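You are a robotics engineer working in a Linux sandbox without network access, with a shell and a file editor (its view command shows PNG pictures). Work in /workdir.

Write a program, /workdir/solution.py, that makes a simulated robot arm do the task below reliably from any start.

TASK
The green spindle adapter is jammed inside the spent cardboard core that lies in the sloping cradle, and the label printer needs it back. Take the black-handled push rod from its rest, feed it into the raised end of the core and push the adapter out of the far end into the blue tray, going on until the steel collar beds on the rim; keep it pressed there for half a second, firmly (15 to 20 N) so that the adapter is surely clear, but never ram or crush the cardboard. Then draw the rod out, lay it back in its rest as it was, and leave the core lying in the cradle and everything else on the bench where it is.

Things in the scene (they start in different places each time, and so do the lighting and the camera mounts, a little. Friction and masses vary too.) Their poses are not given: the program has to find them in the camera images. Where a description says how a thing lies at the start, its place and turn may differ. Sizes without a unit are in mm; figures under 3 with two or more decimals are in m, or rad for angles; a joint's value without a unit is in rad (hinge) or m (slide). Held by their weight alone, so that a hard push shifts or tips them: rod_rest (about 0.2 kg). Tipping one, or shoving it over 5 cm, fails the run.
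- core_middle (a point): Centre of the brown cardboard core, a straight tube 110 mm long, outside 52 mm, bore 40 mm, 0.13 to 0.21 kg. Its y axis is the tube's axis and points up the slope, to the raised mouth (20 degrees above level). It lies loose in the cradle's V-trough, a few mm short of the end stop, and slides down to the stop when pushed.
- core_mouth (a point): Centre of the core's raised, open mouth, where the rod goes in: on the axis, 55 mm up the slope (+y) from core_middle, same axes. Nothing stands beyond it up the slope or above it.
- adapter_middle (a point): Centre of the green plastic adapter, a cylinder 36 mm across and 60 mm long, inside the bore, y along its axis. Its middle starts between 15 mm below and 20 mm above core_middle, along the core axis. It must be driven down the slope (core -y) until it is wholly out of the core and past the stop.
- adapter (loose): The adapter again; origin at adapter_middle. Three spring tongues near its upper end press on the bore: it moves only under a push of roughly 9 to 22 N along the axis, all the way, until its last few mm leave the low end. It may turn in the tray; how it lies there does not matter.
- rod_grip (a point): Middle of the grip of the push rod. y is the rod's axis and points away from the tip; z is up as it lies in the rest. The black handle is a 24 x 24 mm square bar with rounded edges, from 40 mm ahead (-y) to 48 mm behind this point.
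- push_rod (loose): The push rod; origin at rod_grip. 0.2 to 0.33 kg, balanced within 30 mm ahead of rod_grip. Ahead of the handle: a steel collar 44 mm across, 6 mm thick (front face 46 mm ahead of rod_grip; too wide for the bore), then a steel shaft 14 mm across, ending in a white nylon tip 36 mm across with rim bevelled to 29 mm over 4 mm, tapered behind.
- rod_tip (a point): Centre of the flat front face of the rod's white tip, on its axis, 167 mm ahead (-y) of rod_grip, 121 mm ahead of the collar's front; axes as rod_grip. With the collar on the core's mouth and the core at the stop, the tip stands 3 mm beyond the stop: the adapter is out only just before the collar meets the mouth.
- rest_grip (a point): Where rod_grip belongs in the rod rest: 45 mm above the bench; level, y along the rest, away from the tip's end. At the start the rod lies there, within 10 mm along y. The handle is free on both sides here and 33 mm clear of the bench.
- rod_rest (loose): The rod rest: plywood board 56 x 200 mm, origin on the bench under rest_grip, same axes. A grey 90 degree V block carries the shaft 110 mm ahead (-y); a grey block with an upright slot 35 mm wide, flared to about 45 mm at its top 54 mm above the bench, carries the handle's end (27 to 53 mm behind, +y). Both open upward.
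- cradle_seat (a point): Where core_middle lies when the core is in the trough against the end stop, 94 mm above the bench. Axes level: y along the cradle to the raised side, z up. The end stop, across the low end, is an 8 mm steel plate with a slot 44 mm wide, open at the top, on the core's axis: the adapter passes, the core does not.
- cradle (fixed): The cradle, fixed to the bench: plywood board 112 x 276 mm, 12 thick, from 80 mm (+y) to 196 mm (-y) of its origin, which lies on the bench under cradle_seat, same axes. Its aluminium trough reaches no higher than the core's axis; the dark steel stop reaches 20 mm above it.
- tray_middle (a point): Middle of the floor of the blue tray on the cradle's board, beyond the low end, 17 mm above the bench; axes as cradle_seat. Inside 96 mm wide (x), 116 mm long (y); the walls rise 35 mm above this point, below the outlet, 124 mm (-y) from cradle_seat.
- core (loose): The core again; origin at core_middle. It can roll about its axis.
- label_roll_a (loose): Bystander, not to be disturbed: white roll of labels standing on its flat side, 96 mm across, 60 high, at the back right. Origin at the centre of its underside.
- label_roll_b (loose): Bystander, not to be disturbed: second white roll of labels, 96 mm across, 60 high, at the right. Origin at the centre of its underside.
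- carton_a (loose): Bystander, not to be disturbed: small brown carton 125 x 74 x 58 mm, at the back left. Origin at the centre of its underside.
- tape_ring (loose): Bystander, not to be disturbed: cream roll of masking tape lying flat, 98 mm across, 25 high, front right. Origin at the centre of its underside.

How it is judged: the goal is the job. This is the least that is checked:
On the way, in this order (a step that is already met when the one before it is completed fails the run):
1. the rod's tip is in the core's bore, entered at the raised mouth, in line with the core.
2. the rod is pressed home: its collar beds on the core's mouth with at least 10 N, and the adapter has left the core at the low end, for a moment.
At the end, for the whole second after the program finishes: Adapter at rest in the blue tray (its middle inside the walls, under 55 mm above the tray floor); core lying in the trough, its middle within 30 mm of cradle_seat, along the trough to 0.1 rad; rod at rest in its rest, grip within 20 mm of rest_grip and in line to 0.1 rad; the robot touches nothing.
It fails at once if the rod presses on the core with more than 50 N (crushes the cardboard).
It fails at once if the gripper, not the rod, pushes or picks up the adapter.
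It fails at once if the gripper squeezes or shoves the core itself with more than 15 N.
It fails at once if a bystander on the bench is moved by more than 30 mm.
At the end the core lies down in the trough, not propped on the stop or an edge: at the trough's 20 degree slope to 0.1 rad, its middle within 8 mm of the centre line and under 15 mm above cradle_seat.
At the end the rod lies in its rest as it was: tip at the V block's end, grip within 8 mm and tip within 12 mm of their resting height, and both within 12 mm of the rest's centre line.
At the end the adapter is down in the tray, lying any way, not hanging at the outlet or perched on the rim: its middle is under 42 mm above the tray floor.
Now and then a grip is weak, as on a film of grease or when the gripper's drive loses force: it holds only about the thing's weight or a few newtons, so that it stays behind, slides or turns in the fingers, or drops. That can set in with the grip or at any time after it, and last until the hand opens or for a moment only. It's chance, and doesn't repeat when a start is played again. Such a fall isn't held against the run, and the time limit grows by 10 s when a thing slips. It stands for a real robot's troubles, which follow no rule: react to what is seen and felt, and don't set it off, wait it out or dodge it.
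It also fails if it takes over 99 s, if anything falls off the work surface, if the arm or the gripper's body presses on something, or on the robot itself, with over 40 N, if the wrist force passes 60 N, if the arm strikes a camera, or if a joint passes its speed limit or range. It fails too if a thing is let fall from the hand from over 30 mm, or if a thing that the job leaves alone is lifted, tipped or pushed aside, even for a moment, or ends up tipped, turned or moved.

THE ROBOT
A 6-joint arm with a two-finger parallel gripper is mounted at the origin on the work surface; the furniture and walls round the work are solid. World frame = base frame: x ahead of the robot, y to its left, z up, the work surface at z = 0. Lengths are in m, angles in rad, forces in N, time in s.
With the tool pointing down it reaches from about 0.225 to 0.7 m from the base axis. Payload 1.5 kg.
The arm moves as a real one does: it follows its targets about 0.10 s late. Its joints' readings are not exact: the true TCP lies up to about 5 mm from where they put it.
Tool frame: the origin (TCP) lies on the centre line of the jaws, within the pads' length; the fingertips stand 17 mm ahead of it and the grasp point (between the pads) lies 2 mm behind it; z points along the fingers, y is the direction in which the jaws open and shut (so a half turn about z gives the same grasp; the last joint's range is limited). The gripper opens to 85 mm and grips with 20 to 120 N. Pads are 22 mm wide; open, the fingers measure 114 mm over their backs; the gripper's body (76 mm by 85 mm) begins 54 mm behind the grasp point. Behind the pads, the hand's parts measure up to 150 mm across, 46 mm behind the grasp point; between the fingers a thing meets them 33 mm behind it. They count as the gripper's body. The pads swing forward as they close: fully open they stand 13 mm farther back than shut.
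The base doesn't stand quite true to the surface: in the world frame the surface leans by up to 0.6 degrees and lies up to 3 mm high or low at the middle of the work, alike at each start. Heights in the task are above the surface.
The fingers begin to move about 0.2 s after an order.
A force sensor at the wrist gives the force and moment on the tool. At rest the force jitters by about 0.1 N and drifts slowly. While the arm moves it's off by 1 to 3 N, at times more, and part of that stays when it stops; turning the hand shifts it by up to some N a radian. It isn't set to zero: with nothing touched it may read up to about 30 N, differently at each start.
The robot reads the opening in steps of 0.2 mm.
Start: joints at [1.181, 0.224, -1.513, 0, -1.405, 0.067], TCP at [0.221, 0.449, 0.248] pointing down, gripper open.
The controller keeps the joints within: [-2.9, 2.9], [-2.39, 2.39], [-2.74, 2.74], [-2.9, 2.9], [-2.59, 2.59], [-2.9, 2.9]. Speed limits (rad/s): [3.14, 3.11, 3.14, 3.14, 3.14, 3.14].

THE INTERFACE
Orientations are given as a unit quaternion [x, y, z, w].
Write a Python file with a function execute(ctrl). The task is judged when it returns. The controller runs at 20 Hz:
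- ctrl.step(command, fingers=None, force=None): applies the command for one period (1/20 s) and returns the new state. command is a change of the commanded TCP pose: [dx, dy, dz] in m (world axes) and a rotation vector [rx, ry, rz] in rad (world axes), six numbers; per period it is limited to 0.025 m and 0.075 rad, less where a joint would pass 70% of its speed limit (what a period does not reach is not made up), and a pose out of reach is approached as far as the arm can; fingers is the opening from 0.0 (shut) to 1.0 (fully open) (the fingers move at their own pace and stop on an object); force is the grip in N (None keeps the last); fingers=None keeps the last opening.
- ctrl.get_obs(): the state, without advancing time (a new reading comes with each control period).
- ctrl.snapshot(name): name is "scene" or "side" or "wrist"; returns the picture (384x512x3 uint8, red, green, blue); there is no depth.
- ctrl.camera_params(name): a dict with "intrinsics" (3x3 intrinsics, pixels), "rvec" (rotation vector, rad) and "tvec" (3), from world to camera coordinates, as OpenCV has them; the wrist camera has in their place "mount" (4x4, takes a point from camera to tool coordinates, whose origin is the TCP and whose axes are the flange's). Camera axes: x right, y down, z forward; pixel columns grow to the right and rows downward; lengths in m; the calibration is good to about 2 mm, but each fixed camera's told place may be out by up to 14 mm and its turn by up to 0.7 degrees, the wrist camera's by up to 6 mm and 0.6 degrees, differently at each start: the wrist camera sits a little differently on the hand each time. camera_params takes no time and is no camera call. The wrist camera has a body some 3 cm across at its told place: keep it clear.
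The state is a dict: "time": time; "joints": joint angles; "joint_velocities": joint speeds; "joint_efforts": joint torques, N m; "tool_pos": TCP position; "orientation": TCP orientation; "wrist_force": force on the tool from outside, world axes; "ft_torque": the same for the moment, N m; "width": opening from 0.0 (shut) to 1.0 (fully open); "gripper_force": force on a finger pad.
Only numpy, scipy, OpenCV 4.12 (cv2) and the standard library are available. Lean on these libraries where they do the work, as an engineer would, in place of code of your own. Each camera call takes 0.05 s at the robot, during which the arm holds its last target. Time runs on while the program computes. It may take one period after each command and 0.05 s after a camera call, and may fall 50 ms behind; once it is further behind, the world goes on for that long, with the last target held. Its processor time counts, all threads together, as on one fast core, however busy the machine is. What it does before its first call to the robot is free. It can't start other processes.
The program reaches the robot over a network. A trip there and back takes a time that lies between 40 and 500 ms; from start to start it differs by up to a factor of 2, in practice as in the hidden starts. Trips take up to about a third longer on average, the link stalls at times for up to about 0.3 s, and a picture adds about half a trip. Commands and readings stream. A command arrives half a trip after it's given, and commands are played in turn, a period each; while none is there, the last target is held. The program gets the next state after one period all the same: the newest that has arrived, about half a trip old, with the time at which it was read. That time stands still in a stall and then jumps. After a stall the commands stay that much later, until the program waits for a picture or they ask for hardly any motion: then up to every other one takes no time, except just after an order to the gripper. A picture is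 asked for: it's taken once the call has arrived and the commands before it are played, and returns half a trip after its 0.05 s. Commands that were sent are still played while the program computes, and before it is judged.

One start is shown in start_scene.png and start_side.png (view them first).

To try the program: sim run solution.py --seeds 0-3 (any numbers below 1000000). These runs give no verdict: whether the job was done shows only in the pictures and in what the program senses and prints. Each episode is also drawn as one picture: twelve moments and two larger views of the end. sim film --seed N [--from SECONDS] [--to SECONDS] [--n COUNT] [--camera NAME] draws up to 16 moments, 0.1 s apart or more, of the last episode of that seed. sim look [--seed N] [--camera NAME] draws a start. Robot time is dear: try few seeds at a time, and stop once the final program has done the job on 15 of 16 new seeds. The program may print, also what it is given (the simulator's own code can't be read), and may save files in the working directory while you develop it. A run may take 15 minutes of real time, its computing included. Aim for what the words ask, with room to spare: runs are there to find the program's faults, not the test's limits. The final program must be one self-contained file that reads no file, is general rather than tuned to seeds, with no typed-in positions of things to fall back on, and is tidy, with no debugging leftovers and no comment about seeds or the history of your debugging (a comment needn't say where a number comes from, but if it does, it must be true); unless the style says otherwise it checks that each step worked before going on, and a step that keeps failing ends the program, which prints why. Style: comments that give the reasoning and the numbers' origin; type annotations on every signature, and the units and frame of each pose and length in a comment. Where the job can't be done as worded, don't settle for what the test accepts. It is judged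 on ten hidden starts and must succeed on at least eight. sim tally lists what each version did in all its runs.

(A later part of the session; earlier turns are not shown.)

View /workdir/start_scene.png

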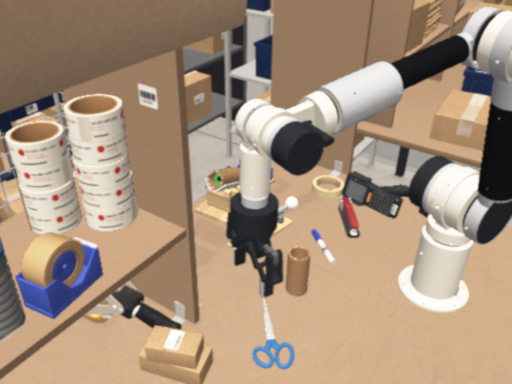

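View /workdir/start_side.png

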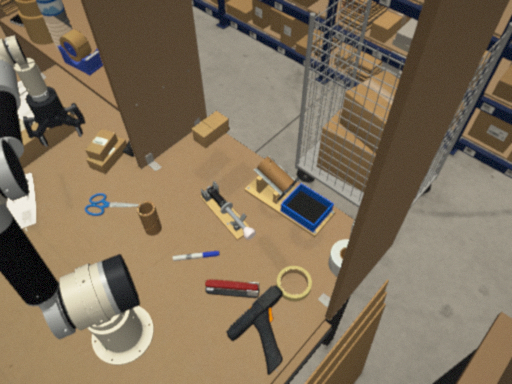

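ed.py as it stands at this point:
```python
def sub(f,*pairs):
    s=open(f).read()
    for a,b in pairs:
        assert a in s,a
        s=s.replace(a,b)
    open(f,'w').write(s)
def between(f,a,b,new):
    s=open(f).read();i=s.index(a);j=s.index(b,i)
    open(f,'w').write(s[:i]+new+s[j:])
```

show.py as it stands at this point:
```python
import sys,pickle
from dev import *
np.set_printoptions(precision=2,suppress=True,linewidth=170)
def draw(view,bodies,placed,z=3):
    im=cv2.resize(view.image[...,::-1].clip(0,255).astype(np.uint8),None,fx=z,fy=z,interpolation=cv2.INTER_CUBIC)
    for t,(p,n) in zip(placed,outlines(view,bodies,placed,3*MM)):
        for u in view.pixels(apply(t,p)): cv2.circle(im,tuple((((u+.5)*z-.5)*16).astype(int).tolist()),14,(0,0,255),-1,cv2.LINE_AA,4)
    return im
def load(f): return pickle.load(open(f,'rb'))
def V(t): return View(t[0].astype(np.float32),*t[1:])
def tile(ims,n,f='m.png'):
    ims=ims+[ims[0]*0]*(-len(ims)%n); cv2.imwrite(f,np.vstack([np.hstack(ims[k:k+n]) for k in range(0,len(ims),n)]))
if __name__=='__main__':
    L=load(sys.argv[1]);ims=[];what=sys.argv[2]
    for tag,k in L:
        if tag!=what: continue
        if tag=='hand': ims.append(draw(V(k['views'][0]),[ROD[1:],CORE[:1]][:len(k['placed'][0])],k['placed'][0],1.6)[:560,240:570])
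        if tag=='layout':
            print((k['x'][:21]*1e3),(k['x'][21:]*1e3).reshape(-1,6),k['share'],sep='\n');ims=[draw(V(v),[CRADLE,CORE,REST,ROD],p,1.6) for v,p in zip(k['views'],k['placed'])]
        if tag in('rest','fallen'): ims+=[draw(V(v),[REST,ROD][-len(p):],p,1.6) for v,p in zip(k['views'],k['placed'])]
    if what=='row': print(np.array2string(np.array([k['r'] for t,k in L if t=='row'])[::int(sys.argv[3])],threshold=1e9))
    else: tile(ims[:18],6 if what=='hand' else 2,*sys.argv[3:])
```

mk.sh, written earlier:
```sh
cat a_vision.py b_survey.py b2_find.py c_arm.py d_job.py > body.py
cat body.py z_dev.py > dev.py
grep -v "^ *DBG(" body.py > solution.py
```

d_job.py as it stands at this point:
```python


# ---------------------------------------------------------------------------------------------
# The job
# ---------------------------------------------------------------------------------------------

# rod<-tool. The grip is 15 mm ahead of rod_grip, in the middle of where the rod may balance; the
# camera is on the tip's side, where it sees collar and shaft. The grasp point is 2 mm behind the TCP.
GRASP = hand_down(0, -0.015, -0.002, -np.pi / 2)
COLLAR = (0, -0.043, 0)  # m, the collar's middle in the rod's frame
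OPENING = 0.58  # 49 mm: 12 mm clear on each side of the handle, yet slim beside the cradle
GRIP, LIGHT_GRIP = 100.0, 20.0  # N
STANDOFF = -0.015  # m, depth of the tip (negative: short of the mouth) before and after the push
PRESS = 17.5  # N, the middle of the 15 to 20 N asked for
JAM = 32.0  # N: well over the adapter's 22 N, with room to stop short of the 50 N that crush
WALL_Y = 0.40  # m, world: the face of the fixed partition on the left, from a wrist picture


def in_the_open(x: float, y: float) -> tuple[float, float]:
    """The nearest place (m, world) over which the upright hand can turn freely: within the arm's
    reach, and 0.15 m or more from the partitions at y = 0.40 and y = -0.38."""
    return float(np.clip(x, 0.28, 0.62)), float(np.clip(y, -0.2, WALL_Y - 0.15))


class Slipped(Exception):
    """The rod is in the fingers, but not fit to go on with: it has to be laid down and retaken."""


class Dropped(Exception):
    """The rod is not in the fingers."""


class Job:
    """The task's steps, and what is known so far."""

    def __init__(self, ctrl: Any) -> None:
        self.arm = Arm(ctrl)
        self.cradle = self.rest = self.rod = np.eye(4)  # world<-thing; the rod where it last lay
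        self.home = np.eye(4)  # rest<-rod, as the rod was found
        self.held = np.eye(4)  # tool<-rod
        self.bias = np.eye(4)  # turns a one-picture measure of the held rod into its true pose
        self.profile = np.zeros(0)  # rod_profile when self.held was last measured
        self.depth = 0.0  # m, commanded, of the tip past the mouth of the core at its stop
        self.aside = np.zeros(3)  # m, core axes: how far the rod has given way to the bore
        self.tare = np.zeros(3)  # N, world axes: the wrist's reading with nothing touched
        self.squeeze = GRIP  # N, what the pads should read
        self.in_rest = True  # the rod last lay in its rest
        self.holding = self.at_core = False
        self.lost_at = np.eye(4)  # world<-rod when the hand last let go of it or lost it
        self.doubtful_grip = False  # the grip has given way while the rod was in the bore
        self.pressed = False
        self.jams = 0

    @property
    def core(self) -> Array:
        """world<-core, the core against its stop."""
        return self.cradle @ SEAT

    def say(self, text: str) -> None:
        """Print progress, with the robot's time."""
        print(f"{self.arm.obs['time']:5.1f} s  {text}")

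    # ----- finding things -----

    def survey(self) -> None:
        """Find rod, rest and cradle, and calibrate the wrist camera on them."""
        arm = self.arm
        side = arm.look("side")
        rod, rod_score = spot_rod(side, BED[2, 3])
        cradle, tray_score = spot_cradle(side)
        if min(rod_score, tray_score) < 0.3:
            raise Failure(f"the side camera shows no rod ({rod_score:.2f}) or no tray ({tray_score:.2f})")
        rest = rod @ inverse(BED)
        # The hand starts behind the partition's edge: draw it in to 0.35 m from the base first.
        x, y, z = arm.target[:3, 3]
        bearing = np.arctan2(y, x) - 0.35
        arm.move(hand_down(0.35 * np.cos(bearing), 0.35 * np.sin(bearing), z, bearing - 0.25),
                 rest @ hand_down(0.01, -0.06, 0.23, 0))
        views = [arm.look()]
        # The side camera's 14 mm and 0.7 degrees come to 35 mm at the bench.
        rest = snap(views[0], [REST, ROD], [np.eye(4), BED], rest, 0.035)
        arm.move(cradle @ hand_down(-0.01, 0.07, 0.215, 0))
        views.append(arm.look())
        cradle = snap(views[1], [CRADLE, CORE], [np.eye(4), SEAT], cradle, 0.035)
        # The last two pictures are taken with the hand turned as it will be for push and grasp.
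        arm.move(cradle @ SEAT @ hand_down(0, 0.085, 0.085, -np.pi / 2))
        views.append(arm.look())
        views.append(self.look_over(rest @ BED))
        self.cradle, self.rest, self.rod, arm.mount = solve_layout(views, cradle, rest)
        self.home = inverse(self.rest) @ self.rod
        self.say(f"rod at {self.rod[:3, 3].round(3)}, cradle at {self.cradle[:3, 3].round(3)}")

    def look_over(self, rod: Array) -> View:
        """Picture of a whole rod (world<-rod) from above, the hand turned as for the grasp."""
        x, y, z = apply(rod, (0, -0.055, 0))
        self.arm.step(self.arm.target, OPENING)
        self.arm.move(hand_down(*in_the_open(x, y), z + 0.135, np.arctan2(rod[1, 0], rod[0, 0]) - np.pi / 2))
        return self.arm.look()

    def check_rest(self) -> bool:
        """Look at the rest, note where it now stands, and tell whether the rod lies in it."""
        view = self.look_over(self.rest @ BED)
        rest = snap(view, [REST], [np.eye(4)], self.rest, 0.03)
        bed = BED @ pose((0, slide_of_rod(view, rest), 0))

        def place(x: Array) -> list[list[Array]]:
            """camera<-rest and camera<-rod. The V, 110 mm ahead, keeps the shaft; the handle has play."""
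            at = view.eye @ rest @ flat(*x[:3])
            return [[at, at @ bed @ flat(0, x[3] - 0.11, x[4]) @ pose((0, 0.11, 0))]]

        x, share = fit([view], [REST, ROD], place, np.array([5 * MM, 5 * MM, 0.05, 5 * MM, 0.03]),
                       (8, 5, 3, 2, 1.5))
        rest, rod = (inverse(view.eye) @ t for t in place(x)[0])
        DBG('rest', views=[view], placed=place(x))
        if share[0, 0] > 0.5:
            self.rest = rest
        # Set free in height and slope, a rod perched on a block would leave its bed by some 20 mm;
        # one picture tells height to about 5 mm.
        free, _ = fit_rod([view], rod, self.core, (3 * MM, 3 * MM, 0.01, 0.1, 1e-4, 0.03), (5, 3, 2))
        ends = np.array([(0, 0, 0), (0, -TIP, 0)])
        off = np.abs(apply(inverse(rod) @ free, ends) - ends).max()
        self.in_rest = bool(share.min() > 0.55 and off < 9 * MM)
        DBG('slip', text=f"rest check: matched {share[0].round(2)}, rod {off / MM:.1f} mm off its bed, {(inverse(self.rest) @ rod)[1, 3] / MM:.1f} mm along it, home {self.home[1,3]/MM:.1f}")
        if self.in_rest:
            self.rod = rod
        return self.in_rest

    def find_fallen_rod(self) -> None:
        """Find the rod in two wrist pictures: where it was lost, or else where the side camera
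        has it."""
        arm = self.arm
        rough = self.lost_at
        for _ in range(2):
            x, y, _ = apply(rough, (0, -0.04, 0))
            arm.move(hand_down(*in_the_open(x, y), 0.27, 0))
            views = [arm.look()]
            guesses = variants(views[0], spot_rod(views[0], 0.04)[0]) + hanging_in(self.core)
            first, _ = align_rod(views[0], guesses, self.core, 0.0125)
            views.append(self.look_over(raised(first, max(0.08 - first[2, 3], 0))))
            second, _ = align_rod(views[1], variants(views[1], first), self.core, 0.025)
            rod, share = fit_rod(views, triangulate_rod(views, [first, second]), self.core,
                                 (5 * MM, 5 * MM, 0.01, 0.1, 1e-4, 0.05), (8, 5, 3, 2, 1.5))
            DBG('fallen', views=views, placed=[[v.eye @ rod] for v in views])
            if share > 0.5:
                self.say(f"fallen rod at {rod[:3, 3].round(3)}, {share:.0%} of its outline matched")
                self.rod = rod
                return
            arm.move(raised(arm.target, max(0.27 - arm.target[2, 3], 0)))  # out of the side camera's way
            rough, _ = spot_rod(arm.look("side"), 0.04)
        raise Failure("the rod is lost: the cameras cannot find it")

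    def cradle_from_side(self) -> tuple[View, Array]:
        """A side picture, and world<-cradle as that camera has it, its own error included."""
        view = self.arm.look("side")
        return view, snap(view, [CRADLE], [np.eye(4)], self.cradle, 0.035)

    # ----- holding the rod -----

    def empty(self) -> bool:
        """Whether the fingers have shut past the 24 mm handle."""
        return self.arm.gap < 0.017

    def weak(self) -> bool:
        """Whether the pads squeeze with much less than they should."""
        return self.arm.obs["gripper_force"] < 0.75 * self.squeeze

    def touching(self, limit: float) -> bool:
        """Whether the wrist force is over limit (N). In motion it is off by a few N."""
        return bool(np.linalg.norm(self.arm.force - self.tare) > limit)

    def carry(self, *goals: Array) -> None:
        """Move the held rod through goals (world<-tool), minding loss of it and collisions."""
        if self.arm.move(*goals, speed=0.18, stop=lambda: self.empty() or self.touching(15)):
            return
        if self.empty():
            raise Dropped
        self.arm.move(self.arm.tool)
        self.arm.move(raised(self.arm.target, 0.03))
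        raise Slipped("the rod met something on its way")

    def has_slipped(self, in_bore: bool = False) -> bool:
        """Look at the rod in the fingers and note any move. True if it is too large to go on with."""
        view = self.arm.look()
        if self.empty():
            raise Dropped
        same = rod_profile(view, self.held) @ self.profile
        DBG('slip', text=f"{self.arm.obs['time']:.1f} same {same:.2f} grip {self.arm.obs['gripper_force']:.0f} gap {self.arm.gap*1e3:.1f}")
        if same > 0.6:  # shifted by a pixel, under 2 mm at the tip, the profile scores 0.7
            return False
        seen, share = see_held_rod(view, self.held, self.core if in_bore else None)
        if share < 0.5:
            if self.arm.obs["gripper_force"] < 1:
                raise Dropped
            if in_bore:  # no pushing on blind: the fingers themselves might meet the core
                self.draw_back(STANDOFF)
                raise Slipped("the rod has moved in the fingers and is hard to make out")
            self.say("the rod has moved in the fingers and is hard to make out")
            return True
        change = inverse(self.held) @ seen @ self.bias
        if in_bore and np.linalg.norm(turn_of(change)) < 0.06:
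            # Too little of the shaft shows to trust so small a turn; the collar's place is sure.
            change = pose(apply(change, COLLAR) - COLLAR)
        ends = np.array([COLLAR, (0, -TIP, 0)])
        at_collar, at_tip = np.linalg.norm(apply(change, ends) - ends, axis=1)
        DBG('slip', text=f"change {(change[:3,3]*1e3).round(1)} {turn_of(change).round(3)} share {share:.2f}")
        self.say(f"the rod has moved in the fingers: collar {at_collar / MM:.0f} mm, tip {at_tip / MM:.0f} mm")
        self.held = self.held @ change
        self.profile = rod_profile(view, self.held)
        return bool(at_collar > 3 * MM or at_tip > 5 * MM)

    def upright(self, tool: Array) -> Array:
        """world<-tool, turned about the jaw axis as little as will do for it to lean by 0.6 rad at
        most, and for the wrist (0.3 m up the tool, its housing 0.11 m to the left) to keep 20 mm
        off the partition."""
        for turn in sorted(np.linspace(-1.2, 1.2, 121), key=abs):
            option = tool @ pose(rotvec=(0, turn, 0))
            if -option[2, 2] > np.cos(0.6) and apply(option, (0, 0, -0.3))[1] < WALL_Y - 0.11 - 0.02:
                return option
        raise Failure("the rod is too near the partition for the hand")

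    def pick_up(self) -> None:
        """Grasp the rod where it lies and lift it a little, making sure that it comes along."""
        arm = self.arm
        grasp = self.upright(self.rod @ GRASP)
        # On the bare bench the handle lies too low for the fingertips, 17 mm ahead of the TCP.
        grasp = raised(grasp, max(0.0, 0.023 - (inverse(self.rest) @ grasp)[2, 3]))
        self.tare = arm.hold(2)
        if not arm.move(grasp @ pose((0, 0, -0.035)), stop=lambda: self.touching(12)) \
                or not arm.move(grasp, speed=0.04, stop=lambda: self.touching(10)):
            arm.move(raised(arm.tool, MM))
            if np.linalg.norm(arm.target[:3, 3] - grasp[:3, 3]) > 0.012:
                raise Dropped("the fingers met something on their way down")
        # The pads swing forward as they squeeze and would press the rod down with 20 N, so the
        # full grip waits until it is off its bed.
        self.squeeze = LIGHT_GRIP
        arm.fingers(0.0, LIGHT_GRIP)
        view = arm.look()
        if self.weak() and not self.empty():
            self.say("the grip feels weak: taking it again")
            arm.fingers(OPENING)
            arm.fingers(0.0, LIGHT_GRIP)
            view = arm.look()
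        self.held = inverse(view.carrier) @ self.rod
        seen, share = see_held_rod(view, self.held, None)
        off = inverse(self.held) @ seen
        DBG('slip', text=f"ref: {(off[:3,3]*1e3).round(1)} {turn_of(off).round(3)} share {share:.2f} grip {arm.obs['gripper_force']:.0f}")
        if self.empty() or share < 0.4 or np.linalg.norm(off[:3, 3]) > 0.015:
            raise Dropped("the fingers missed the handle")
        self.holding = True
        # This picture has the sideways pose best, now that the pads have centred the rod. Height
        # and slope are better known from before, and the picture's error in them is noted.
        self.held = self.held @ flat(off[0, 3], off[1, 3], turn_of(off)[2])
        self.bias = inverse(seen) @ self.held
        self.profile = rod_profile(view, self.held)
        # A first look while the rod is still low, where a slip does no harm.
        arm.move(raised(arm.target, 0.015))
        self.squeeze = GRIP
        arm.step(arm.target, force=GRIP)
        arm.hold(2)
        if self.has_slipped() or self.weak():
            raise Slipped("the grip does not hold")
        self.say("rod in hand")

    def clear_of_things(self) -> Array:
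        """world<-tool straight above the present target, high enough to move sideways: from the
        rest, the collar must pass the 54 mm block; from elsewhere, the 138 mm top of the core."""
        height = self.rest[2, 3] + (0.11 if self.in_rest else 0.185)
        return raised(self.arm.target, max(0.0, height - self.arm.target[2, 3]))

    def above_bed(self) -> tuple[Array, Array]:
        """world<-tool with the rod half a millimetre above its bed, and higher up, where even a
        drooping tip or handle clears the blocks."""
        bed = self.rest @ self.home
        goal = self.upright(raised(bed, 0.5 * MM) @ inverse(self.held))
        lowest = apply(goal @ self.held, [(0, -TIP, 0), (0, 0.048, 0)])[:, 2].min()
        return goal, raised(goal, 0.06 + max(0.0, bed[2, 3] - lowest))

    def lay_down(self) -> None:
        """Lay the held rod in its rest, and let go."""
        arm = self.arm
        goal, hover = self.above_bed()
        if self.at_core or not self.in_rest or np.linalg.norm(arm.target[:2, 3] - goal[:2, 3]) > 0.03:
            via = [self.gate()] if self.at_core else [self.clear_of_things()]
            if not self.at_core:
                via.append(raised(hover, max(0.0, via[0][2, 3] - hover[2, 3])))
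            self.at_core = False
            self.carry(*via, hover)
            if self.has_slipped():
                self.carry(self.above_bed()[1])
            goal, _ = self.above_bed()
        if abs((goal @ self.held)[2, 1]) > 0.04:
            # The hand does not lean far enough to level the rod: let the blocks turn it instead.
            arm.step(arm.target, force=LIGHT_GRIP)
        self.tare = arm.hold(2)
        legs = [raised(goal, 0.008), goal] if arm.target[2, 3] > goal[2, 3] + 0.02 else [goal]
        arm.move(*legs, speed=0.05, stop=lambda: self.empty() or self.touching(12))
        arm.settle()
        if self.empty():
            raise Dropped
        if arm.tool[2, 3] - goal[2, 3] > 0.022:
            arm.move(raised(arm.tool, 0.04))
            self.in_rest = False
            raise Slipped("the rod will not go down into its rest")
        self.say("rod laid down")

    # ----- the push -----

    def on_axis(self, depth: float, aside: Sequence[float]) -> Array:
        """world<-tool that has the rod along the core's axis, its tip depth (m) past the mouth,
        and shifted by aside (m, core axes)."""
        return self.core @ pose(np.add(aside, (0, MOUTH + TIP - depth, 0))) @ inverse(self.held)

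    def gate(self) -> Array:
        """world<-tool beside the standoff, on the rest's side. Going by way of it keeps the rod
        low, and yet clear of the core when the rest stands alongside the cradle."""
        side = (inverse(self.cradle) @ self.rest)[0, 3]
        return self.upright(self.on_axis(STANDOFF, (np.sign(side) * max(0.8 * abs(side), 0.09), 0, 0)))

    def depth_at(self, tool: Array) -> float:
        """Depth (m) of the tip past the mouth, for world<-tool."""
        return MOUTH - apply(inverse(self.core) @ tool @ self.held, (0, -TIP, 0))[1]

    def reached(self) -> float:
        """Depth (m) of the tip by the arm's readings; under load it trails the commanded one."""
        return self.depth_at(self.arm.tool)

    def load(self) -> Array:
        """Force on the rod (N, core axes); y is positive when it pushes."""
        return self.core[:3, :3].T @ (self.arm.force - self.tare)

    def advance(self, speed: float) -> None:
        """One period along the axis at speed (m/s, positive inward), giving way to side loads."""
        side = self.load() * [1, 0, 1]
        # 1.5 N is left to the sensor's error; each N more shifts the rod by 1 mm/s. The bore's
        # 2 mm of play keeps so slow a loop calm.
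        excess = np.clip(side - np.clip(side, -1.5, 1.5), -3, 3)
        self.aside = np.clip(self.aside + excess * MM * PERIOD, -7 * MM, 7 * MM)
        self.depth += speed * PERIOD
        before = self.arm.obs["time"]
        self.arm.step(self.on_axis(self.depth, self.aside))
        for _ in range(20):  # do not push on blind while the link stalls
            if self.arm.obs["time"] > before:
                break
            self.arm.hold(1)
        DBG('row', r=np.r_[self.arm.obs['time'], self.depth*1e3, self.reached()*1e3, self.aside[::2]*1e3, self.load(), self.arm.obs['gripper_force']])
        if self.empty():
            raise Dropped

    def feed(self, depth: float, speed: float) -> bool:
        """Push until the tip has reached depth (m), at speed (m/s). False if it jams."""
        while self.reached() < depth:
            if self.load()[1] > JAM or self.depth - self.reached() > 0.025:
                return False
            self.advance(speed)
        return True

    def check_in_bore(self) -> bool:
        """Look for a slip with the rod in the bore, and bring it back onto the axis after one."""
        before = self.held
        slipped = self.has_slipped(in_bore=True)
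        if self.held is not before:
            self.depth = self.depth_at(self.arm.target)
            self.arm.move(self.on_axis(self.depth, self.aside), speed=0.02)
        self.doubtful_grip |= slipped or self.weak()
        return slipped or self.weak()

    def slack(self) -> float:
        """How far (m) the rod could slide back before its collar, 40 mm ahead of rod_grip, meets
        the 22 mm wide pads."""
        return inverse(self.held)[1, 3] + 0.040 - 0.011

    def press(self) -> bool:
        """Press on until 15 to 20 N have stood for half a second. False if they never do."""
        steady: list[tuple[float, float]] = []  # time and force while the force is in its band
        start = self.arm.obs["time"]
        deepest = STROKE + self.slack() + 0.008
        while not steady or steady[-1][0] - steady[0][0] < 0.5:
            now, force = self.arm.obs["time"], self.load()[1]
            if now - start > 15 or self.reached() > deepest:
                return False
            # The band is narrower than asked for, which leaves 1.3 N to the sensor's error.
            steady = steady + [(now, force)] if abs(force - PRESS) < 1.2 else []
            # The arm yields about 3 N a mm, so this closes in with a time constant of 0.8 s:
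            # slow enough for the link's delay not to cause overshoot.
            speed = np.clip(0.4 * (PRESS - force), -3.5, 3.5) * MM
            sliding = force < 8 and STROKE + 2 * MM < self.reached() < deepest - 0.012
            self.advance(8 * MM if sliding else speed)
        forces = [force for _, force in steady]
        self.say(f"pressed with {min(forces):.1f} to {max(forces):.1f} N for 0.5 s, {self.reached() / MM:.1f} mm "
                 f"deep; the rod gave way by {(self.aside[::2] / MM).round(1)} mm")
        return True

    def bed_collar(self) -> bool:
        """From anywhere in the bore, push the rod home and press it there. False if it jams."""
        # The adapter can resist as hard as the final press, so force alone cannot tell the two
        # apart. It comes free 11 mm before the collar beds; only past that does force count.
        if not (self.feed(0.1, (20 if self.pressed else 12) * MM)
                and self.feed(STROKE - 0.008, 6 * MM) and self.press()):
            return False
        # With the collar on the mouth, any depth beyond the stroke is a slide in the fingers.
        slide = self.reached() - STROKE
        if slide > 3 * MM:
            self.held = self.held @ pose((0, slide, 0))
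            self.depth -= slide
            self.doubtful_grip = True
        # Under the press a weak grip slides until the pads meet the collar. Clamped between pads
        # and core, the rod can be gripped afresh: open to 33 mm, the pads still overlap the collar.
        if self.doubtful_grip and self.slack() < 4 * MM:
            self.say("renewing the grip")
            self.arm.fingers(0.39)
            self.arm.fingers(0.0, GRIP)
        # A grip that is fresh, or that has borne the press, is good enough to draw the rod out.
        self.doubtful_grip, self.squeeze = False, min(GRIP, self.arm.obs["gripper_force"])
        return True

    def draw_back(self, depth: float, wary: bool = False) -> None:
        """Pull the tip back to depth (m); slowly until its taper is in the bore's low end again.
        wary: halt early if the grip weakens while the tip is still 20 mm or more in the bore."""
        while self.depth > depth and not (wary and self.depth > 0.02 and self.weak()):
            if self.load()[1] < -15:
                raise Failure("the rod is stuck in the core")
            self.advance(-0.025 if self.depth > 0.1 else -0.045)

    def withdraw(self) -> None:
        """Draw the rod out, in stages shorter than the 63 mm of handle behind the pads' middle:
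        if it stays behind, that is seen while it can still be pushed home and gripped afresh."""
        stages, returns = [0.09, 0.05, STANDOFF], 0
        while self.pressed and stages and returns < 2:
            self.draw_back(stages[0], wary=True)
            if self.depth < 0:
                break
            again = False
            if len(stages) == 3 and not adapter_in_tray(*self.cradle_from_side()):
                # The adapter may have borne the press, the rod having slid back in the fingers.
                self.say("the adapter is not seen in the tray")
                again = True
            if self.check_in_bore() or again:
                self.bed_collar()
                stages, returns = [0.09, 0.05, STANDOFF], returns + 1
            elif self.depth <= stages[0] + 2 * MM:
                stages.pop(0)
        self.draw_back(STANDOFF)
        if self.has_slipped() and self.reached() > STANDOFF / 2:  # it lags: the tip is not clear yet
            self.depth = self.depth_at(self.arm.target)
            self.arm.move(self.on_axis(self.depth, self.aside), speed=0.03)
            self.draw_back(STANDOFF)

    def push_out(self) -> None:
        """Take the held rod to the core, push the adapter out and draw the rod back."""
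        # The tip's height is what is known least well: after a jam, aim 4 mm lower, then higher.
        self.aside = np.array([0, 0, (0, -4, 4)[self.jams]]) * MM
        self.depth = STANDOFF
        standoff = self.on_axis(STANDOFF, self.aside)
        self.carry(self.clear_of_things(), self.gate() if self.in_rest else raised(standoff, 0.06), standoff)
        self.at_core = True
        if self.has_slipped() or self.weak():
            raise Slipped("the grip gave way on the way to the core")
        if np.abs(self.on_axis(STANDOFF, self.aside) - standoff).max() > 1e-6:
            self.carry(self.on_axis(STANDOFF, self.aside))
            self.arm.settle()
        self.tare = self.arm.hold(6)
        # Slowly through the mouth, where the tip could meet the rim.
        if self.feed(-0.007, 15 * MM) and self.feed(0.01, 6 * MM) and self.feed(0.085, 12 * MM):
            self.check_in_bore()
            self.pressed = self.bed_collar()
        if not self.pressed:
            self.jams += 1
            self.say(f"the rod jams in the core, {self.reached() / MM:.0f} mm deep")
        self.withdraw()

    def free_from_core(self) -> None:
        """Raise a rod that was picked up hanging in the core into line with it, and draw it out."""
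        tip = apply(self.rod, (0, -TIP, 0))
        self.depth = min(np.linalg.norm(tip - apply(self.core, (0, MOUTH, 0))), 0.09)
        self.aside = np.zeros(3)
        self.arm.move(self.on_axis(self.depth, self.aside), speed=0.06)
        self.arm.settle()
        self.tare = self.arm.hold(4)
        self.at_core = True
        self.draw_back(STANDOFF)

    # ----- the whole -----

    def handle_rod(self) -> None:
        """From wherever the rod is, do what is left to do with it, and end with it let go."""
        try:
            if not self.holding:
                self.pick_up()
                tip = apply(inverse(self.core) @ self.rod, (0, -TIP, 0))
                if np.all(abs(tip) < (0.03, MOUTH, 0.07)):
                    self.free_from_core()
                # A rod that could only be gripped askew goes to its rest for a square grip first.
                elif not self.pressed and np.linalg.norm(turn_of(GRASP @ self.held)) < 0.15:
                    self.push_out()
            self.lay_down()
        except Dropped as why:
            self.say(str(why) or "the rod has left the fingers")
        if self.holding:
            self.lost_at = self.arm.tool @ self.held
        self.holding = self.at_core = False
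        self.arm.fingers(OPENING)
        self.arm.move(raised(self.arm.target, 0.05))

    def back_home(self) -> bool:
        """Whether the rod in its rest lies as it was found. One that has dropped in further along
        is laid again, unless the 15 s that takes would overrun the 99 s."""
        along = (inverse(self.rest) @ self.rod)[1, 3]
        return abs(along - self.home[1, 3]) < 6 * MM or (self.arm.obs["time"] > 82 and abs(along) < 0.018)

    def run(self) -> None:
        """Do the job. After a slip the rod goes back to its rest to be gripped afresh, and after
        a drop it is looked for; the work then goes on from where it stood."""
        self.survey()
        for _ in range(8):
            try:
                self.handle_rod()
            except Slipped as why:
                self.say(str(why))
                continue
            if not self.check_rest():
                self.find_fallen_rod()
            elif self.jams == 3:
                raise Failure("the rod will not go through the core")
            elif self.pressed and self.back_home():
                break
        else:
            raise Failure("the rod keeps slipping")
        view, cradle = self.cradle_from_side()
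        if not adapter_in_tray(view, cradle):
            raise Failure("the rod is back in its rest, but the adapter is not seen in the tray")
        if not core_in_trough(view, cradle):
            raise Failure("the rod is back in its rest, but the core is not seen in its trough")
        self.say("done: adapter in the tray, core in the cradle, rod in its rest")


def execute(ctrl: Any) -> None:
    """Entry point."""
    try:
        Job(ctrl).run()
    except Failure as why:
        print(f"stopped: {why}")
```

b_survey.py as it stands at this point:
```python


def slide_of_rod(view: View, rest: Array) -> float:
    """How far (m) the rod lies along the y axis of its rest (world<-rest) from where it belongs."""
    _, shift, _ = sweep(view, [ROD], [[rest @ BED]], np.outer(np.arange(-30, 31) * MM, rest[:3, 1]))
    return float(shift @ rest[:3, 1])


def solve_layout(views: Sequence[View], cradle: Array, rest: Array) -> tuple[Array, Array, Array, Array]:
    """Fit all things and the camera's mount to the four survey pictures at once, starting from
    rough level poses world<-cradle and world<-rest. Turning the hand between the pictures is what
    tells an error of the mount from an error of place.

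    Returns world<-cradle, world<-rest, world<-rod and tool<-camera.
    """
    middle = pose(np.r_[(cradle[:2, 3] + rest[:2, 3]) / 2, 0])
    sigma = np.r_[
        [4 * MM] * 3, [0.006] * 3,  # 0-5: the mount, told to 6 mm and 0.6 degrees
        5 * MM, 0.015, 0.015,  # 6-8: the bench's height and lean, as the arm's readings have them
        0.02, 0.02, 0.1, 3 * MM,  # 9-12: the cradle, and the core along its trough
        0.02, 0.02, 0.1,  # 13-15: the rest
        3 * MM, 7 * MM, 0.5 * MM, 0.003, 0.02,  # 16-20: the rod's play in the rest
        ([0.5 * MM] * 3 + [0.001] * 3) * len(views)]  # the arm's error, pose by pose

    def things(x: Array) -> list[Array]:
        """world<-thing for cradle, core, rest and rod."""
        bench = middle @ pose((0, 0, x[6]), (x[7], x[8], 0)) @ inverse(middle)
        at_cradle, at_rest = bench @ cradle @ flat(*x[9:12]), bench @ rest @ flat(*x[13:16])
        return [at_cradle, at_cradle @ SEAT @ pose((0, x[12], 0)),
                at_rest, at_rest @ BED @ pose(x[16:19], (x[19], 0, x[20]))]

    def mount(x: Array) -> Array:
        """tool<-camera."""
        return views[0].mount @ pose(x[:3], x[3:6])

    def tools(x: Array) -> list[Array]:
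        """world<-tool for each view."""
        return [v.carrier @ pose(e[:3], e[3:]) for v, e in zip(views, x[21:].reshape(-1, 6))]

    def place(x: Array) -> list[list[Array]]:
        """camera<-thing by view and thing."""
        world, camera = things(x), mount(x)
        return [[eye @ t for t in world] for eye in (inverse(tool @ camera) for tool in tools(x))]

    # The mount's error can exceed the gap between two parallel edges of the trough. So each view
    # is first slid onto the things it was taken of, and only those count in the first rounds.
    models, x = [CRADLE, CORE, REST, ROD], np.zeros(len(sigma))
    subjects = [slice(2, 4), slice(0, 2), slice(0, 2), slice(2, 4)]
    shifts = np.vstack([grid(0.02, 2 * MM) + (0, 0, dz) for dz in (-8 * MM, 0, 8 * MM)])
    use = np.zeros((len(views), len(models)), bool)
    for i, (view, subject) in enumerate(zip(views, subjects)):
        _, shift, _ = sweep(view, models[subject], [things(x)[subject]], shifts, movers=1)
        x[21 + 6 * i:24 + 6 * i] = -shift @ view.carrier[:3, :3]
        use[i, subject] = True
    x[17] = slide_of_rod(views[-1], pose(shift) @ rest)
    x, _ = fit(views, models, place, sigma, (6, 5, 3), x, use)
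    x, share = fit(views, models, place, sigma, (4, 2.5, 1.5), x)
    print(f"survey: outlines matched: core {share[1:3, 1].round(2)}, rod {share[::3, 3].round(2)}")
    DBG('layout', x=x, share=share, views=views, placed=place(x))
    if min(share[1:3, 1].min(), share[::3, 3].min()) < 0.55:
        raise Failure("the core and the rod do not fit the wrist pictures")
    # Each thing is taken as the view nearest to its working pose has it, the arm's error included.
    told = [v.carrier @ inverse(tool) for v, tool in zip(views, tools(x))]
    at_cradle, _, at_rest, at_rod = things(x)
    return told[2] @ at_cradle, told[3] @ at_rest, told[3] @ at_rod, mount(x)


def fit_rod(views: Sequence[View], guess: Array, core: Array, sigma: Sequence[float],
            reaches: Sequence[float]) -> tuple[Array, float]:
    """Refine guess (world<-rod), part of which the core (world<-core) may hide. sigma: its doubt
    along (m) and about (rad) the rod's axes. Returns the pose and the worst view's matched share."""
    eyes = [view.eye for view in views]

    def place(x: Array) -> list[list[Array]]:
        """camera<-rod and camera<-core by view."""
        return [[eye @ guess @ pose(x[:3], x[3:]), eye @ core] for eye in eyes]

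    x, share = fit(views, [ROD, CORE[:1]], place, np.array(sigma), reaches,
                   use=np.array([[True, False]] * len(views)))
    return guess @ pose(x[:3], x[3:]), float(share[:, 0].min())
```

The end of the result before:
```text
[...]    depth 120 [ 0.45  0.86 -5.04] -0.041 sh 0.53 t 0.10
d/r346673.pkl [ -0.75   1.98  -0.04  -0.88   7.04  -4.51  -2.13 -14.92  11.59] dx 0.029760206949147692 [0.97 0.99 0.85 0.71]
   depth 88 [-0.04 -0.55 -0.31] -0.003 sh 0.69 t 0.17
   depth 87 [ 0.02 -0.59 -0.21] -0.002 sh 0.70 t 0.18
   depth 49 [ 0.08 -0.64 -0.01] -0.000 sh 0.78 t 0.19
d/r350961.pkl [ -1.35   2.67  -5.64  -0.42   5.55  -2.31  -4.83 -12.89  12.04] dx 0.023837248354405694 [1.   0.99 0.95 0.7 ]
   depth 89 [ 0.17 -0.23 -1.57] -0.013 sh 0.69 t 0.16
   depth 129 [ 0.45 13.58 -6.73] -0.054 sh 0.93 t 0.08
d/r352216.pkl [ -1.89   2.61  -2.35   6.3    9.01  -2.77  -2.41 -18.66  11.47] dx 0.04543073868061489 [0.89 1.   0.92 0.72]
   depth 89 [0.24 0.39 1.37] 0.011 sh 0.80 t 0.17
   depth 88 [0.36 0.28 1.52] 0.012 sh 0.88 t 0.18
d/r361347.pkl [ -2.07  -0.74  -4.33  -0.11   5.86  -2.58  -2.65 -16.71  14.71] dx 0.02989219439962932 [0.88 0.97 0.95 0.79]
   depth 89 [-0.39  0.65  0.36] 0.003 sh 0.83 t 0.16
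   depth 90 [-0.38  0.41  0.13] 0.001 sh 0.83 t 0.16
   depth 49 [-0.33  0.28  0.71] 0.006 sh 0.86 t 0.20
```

```bash
cd /workdir; python3 - <<'E'
from ed import *
f='d_job.py'
sub(f,("see_held_rod(view, self.held, None)","see_held_rod(view, self.held)"),
('''        seen, share = see_held_rod(view, self.held, self.core if in_bore else None)
        if share < 0.5:''','''        if in_bore:
            seen, share = see_rod_in_bore(view, self.held, self.core)
        else:
            seen, share = see_held_rod(view, self.held)
            seen = seen @ self.bias
        if share < 0.45:'''),
('''        change = inverse(self.held) @ seen @ self.bias
        if in_bore and np.linalg.norm(turn_of(change)) < 0.06:
            # Too little of the shaft shows to trust so small a turn; the collar's place is sure.
            change = pose(apply(change, COLLAR) - COLLAR)
''','''        change = inverse(self.held) @ seen
        if in_bore and np.linalg.norm(turn_of(change)) < 0.035:
            change = pose((0, change[1, 3], 0))  # so small a sag is within the picture's error
'''),
('''    def advance(self, speed: float) -> None:
        """One period along the axis at speed (m/s, positive inward), giving way to side loads."""
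''','''    def advance(self, speed: float, bear: float = 1.5) -> None:
        """One period along the axis at speed (m/s, positive inward), giving way to side loads
        over bear (N), which by default is the sensor's error."""
'''),
('''        # 1.5 N is left to the sensor's error; each N more shifts the rod by 1 mm/s. The bore's
        # 2 mm of play keeps so slow a loop calm.
        excess = np.clip(side - np.clip(side, -1.5, 1.5), -3, 3)''','''        # Each N more shifts the rod by 1 mm/s; the bore's 2 mm of play keeps so slow a loop calm.
        excess = np.clip(side - np.clip(side, -bear, bear), -3, 3)'''),
('''            self.advance(8 * MM if sliding else speed)
''','''            # Side loads of some 3 N are now friction at the collar, and no sign of misalignment.
            self.advance(8 * MM if sliding else speed, bear=5)
'''),
('''        if self.doubtful_grip and self.slack() < 4 * MM:
            self.say("renewing the grip")
            self.arm.fingers(0.39)
            self.arm.fingers(0.0, GRIP)
''','''        self.squeeze = GRIP
        if (self.doubtful_grip or self.weak()) and self.slack() < 4 * MM:
            for _ in range(3):
                self.say("renewing the grip")
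                self.arm.fingers(0.39)
                self.arm.fingers(0.0, GRIP)
                if not self.weak():
                    break
'''))
between(f,"    def draw_back(","        self.draw_back(STANDOFF)\n        if self.has",'''    def draw_back(self, depth: float, wary: bool = False) -> None:
        """Pull the tip back to depth (m); slowly until its taper is in the bore's low end again.
        wary: halt early if the grip weakens while the tip is well inside and the collar in sight."""
        while self.depth > depth and not (wary and 0.02 < self.depth < 0.095 and self.weak()):
            if self.load()[1] < -15:
                raise Failure("the rod is stuck in the core")
            self.advance(-0.025 if self.depth > 0.1 else -0.045)

    def draw_out_once(self) -> bool:
        """Draw back in stages shorter than the 63 mm of handle behind the pads' middle, so that a
        rod that stays behind is seen in time. False if it has to be pushed home again."""
        # A tip that rubs the top of the bore could drag the core along; rubbing the bottom only
        # presses the core into its trough. So the rod comes out 1 mm low.
        self.aside = self.aside - (0, 0, MM)
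        for stage in (0.09, 0.05, 0.02):
            self.draw_back(stage, wary=True)
            if self.check_in_bore():
                return False
            if stage == 0.09 and not adapter_in_tray(*self.cradle_from_side()):
                # The adapter may have borne the press, the rod having slid back in the fingers.
                self.say("the adapter is not seen in the tray")
                return False
            if stage == 0.02 and not core_in_trough(*self.cradle_from_side()):
                self.say("the core seems to have come along with the rod")
                self.aside = self.aside - (0, 0, MM)
                return False
        return True

    def withdraw(self) -> None:
        """Draw the rod out of the core. Pushing it home again is the cure for whatever goes wrong
        on the way: it finishes the push, reseats the core and allows a fresh grip."""
        for _ in range(2 if self.pressed else 0):
            if self.draw_out_once() or not self.bed_collar():
                break
''')
sub(f,('''            self.pressed = self.bed_collar()
''','''            self.pressed = self.bed_collar()
'''))
f='b_survey.py'
between(f,"    x, _ = fit(views, models, place, sigma, (6, 5, 3), x, use)","    print(f\"survey",'''    # The mouth can be faint against the bench. Unless all of the core's outline is met in the
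    # third view, the fit is tried again from further up and down the slope.
    tries = []
    for along in (0, 4 * MM, -4 * MM):
        start = x + along * np.eye(len(x))[21 + 6 * 2]
        start, _ = fit(views, models, place, sigma, (6, 5, 3), start, use)
        tries.append(fit(views, models, place, sigma, (4, 2.5, 1.5), start))
        if tries[-1][1][2, 1] > 0.92:
            break
    x, share = max(tries, key=lambda result: result[1].sum())
''')
E
cat > e1.py <<'E'
EMU={350961:(lambda j:j.at_core and j.depth>.045,23.84,99),
339504:(lambda j:not j.pressed and j.at_core and j.depth>.06,24.3,.1),
343807:(lambda j:j.pressed and not j.at_core and j.arm.target[0,3]<.5,26,.4)}
E
sh mk.sh; cat dev.py z_emu.py e1.py > emu.py; sim run emu.py --seeds 4,11,15
```

```text
seed 4: ran (63.81 s, 2.81 s of it while the program computed)
  peaks (forces smoothed over 0.04 s; joint_speed as a share of its limit): {'wrist_N': 17.15, 'joint_speed': 0.26}
  printed:
    d/r350961.pkl
    survey: outlines matched: core [0.9 1. ], rod [0.81 0.85]
     10.2 s  rod at [0.417 0.225 0.04 ], cradle at [ 0.547  0.058 -0.005]
          # ref: [ 0.3  0.1 -1.1] [0.011 0.    0.002] share 0.91 grip 22
          # 15.8 same 0.98 grip 101 gap 22.3
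     15.8 s  rod in hand
          # 18.8 same 0.97 grip 101 gap 22.3
       EMU on 25.0583
          # 29.5 same 0.99 grip 5 gap 23.8
     44.0 s  pressed with 16.4 to 17.3 N for 0.5 s, 135.5 mm deep; the rod gave way by [ 0. -0.] mm
     44.0 s  renewing the grip
          # 47.9 same -0.01 grip 99 gap 22.3
          # change [ 0.  -0.5  0. ] [0. 0. 0.] share 0.76
     47.9 s  the rod has moved in the fingers: collar 0 mm, tip 0 mm
          # green 236 at [0.    0.006 0.018]
          # 51.2 same 1.00 grip 99 gap 22.3
          # 52.5 same 1.00 grip 99 gap 22.3
          # core [ 0.    -0.004  0.   ] 0.36
          # 54.5 same 1.00 grip 99 gap 22.3
          # 56.9 same 0.99 grip 99 gap 22.3
     58.8 s  rod laid down
          # rest check: matched [0.94 0.87], rod 4.1 mm off its bed, 8.0 mm along it, home 7.3
          # green 236 at [0.    0.006 0.018]
          # core [ 0.    -0.002  0.   ] 0.38
     62.1 s  done: adapter in the tray, core in the cradle, rod in its rest
seed 11: stopped at 99.01 s: out of time (99.01 s, 3.57 s of it while the program computed)
  peaks (forces smoothed over 0.04 s; joint_speed as a share of its limit): {'wrist_N': 32.45, 'joint_speed': 0.43}
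  printed:
    d/r339504.pkl
    survey: outlines matched: core [0.87 1.  ], rod [0.74 0.9 ]
     10.3 s  rod at [0.463 0.073 0.043], cradle at [ 0.581 -0.021 -0.003]
          # ref: [ 0.2 -0.   0.2] [0.01  0.    0.001] share 0.90 grip 23
          # 15.8 same 0.96 grip 101 gap 22.3
     15.8 s  rod in hand
          # 18.7 same 0.94 grip 102 gap 22.3
       EMU on 26.4417
       EMU off 26.5667
     27.0 s  the rod has left the fingers
          # rest check: matched [0.85 0.09], rod 8.9 mm off its bed, 0.3 mm along it, home -7.0
     36.8 s  fallen rod at [0.613 0.136 0.024], 62% of its outline matched
          # ref: [ 0.5 -1.3  3.8] [ 0.05   0.    -0.003] share 0.92 grip 26
          # 41.8 same 0.95 grip 109 gap 22.3
     41.8 s  rod in hand
          # 47.9 same 0.99 grip 109 gap 22.3
     50.6 s  rod laid down
          # rest check: matched [0.92 0.89], rod 2.1 mm off its bed, -6.9 mm along it, home -7.0
          # ref: [ 0.3  0.3 -0. ] [ 0.01   0.    -0.001] share 0.89 grip 24
          # 58.2 same 0.97 grip 108 gap 22.3
     58.2 s  rod in hand
          # 61.2 same 0.94 grip 108 gap 22.3
          # 72.2 same 0.97 grip 108 gap 22.3
     75.7 s  the rod jams in the core, 109 mm deep
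          # 79.8 same -0.09 grip 108 gap 22.3
          # change [-0.   0.  -1.5] [-0.069 -0.     0.001] share 0.90
     79.8 s  the rod has moved in the fingers: collar 2 mm, tip 10 mm
          # 82.3 same 0.99 grip 108 gap 22.3
     84.2 s  rod laid down
          # rest check: matched [0.89 0.88], rod 2.0 mm off its bed, -7.0 mm along it, home -7.0
          # ref: [0.3 0.2 0.2] [ 0.011  0.    -0.001] share 0.92 grip 25
          # 91.7 same 0.96 grip 108 gap 22.3
     91.7 s  rod in hand
          # 94.7 same 0.94 grip 108 gap 22.3
seed 15: ran (68.94 s, 3.76 s of it while the program computed)
  peaks (forces smoothed over 0.04 s; joint_speed as a share of its limit): {'wrist_N': 22.51, 'joint_speed': 0.43}
  printed:
    d/r343807.pkl
    survey: outlines matched: core [0.9  0.99], rod [0.78 0.89]
     10.2 s  rod at [0.424 0.165 0.043], cradle at [ 0.561  0.006 -0.002]
          # ref: [ 0.3  0.4 -0.6] [ 0.009 -0.    -0.002] share 0.91 grip 22
          # 15.4 same 0.96 grip 101 gap 22.3
     15.4 s  rod in hand
          # 18.0 same 0.95 grip 101 gap 22.3
          # 29.0 same 0.94 grip 101 gap 22.3
     38.0 s  pressed with 16.6 to 17.5 N for 0.5 s, 120.5 mm deep; the rod gave way by [0. 0.] mm
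          # 39.9 same 0.93 grip 101 gap 22.3
          # green 274 at [0.001 0.013 0.018]
          # 41.8 same 0.93 grip 101 gap 22.3
          # 43.1 same 0.93 grip 101 gap 22.3
          # core [ 0.    -0.004  0.   ] 0.35
          # 44.9 same 0.93 grip 101 gap 22.3
       EMU on 45.575
       EMU off 46.0167
     46.4 s  the rod has left the fingers
          # rest check: matched [0.99 0.14], rod 6.3 mm off its bed, 30.1 mm along it, home -3.8
     54.7 s  fallen rod at [0.545 0.249 0.013], 56% of its outline matched
          # ref: [ 0.4  0.7 -4.7] [-0.101 -0.    -0.003] share 0.88 grip 24
          # 59.6 same 0.95 grip 102 gap 21.8
     59.6 s  rod in hand
          # 62.3 same 0.97 grip 102 gap 21.8
     64.2 s  rod laid down
          # rest check: matched [0.96 0.88], rod 2.5 mm off its bed, -5.2 mm along it, home -3.8
          # green 274 at [0.001 0.013 0.018]
          # core [ 0.    -0.002  0.   ] 0.38
     67.3 s  done: adapter in the tray, core in the cradle, rod in its rest
seed 4 drawn, picture: /workdir/pics/film_30_4.png
seed 11 drawn, picture: /workdir/pics/film_30_11.png
seed 15 drawn, picture: /workdir/pics/film_30_15.png
3 run
```

```bash
cd /workdir; python3 - <<'E'
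from show import *
ims=[]
for f in ('343807','339504','334701'):
  for t,k in load(f'd/r{f}.pkl'):
    if t=='fallen': ims+=[draw(V(v),[ROD],p,2)[:560] for v,p in zip(k['views'],k['placed'])]
tile(ims,2)
E
```

View /workdir/m.png

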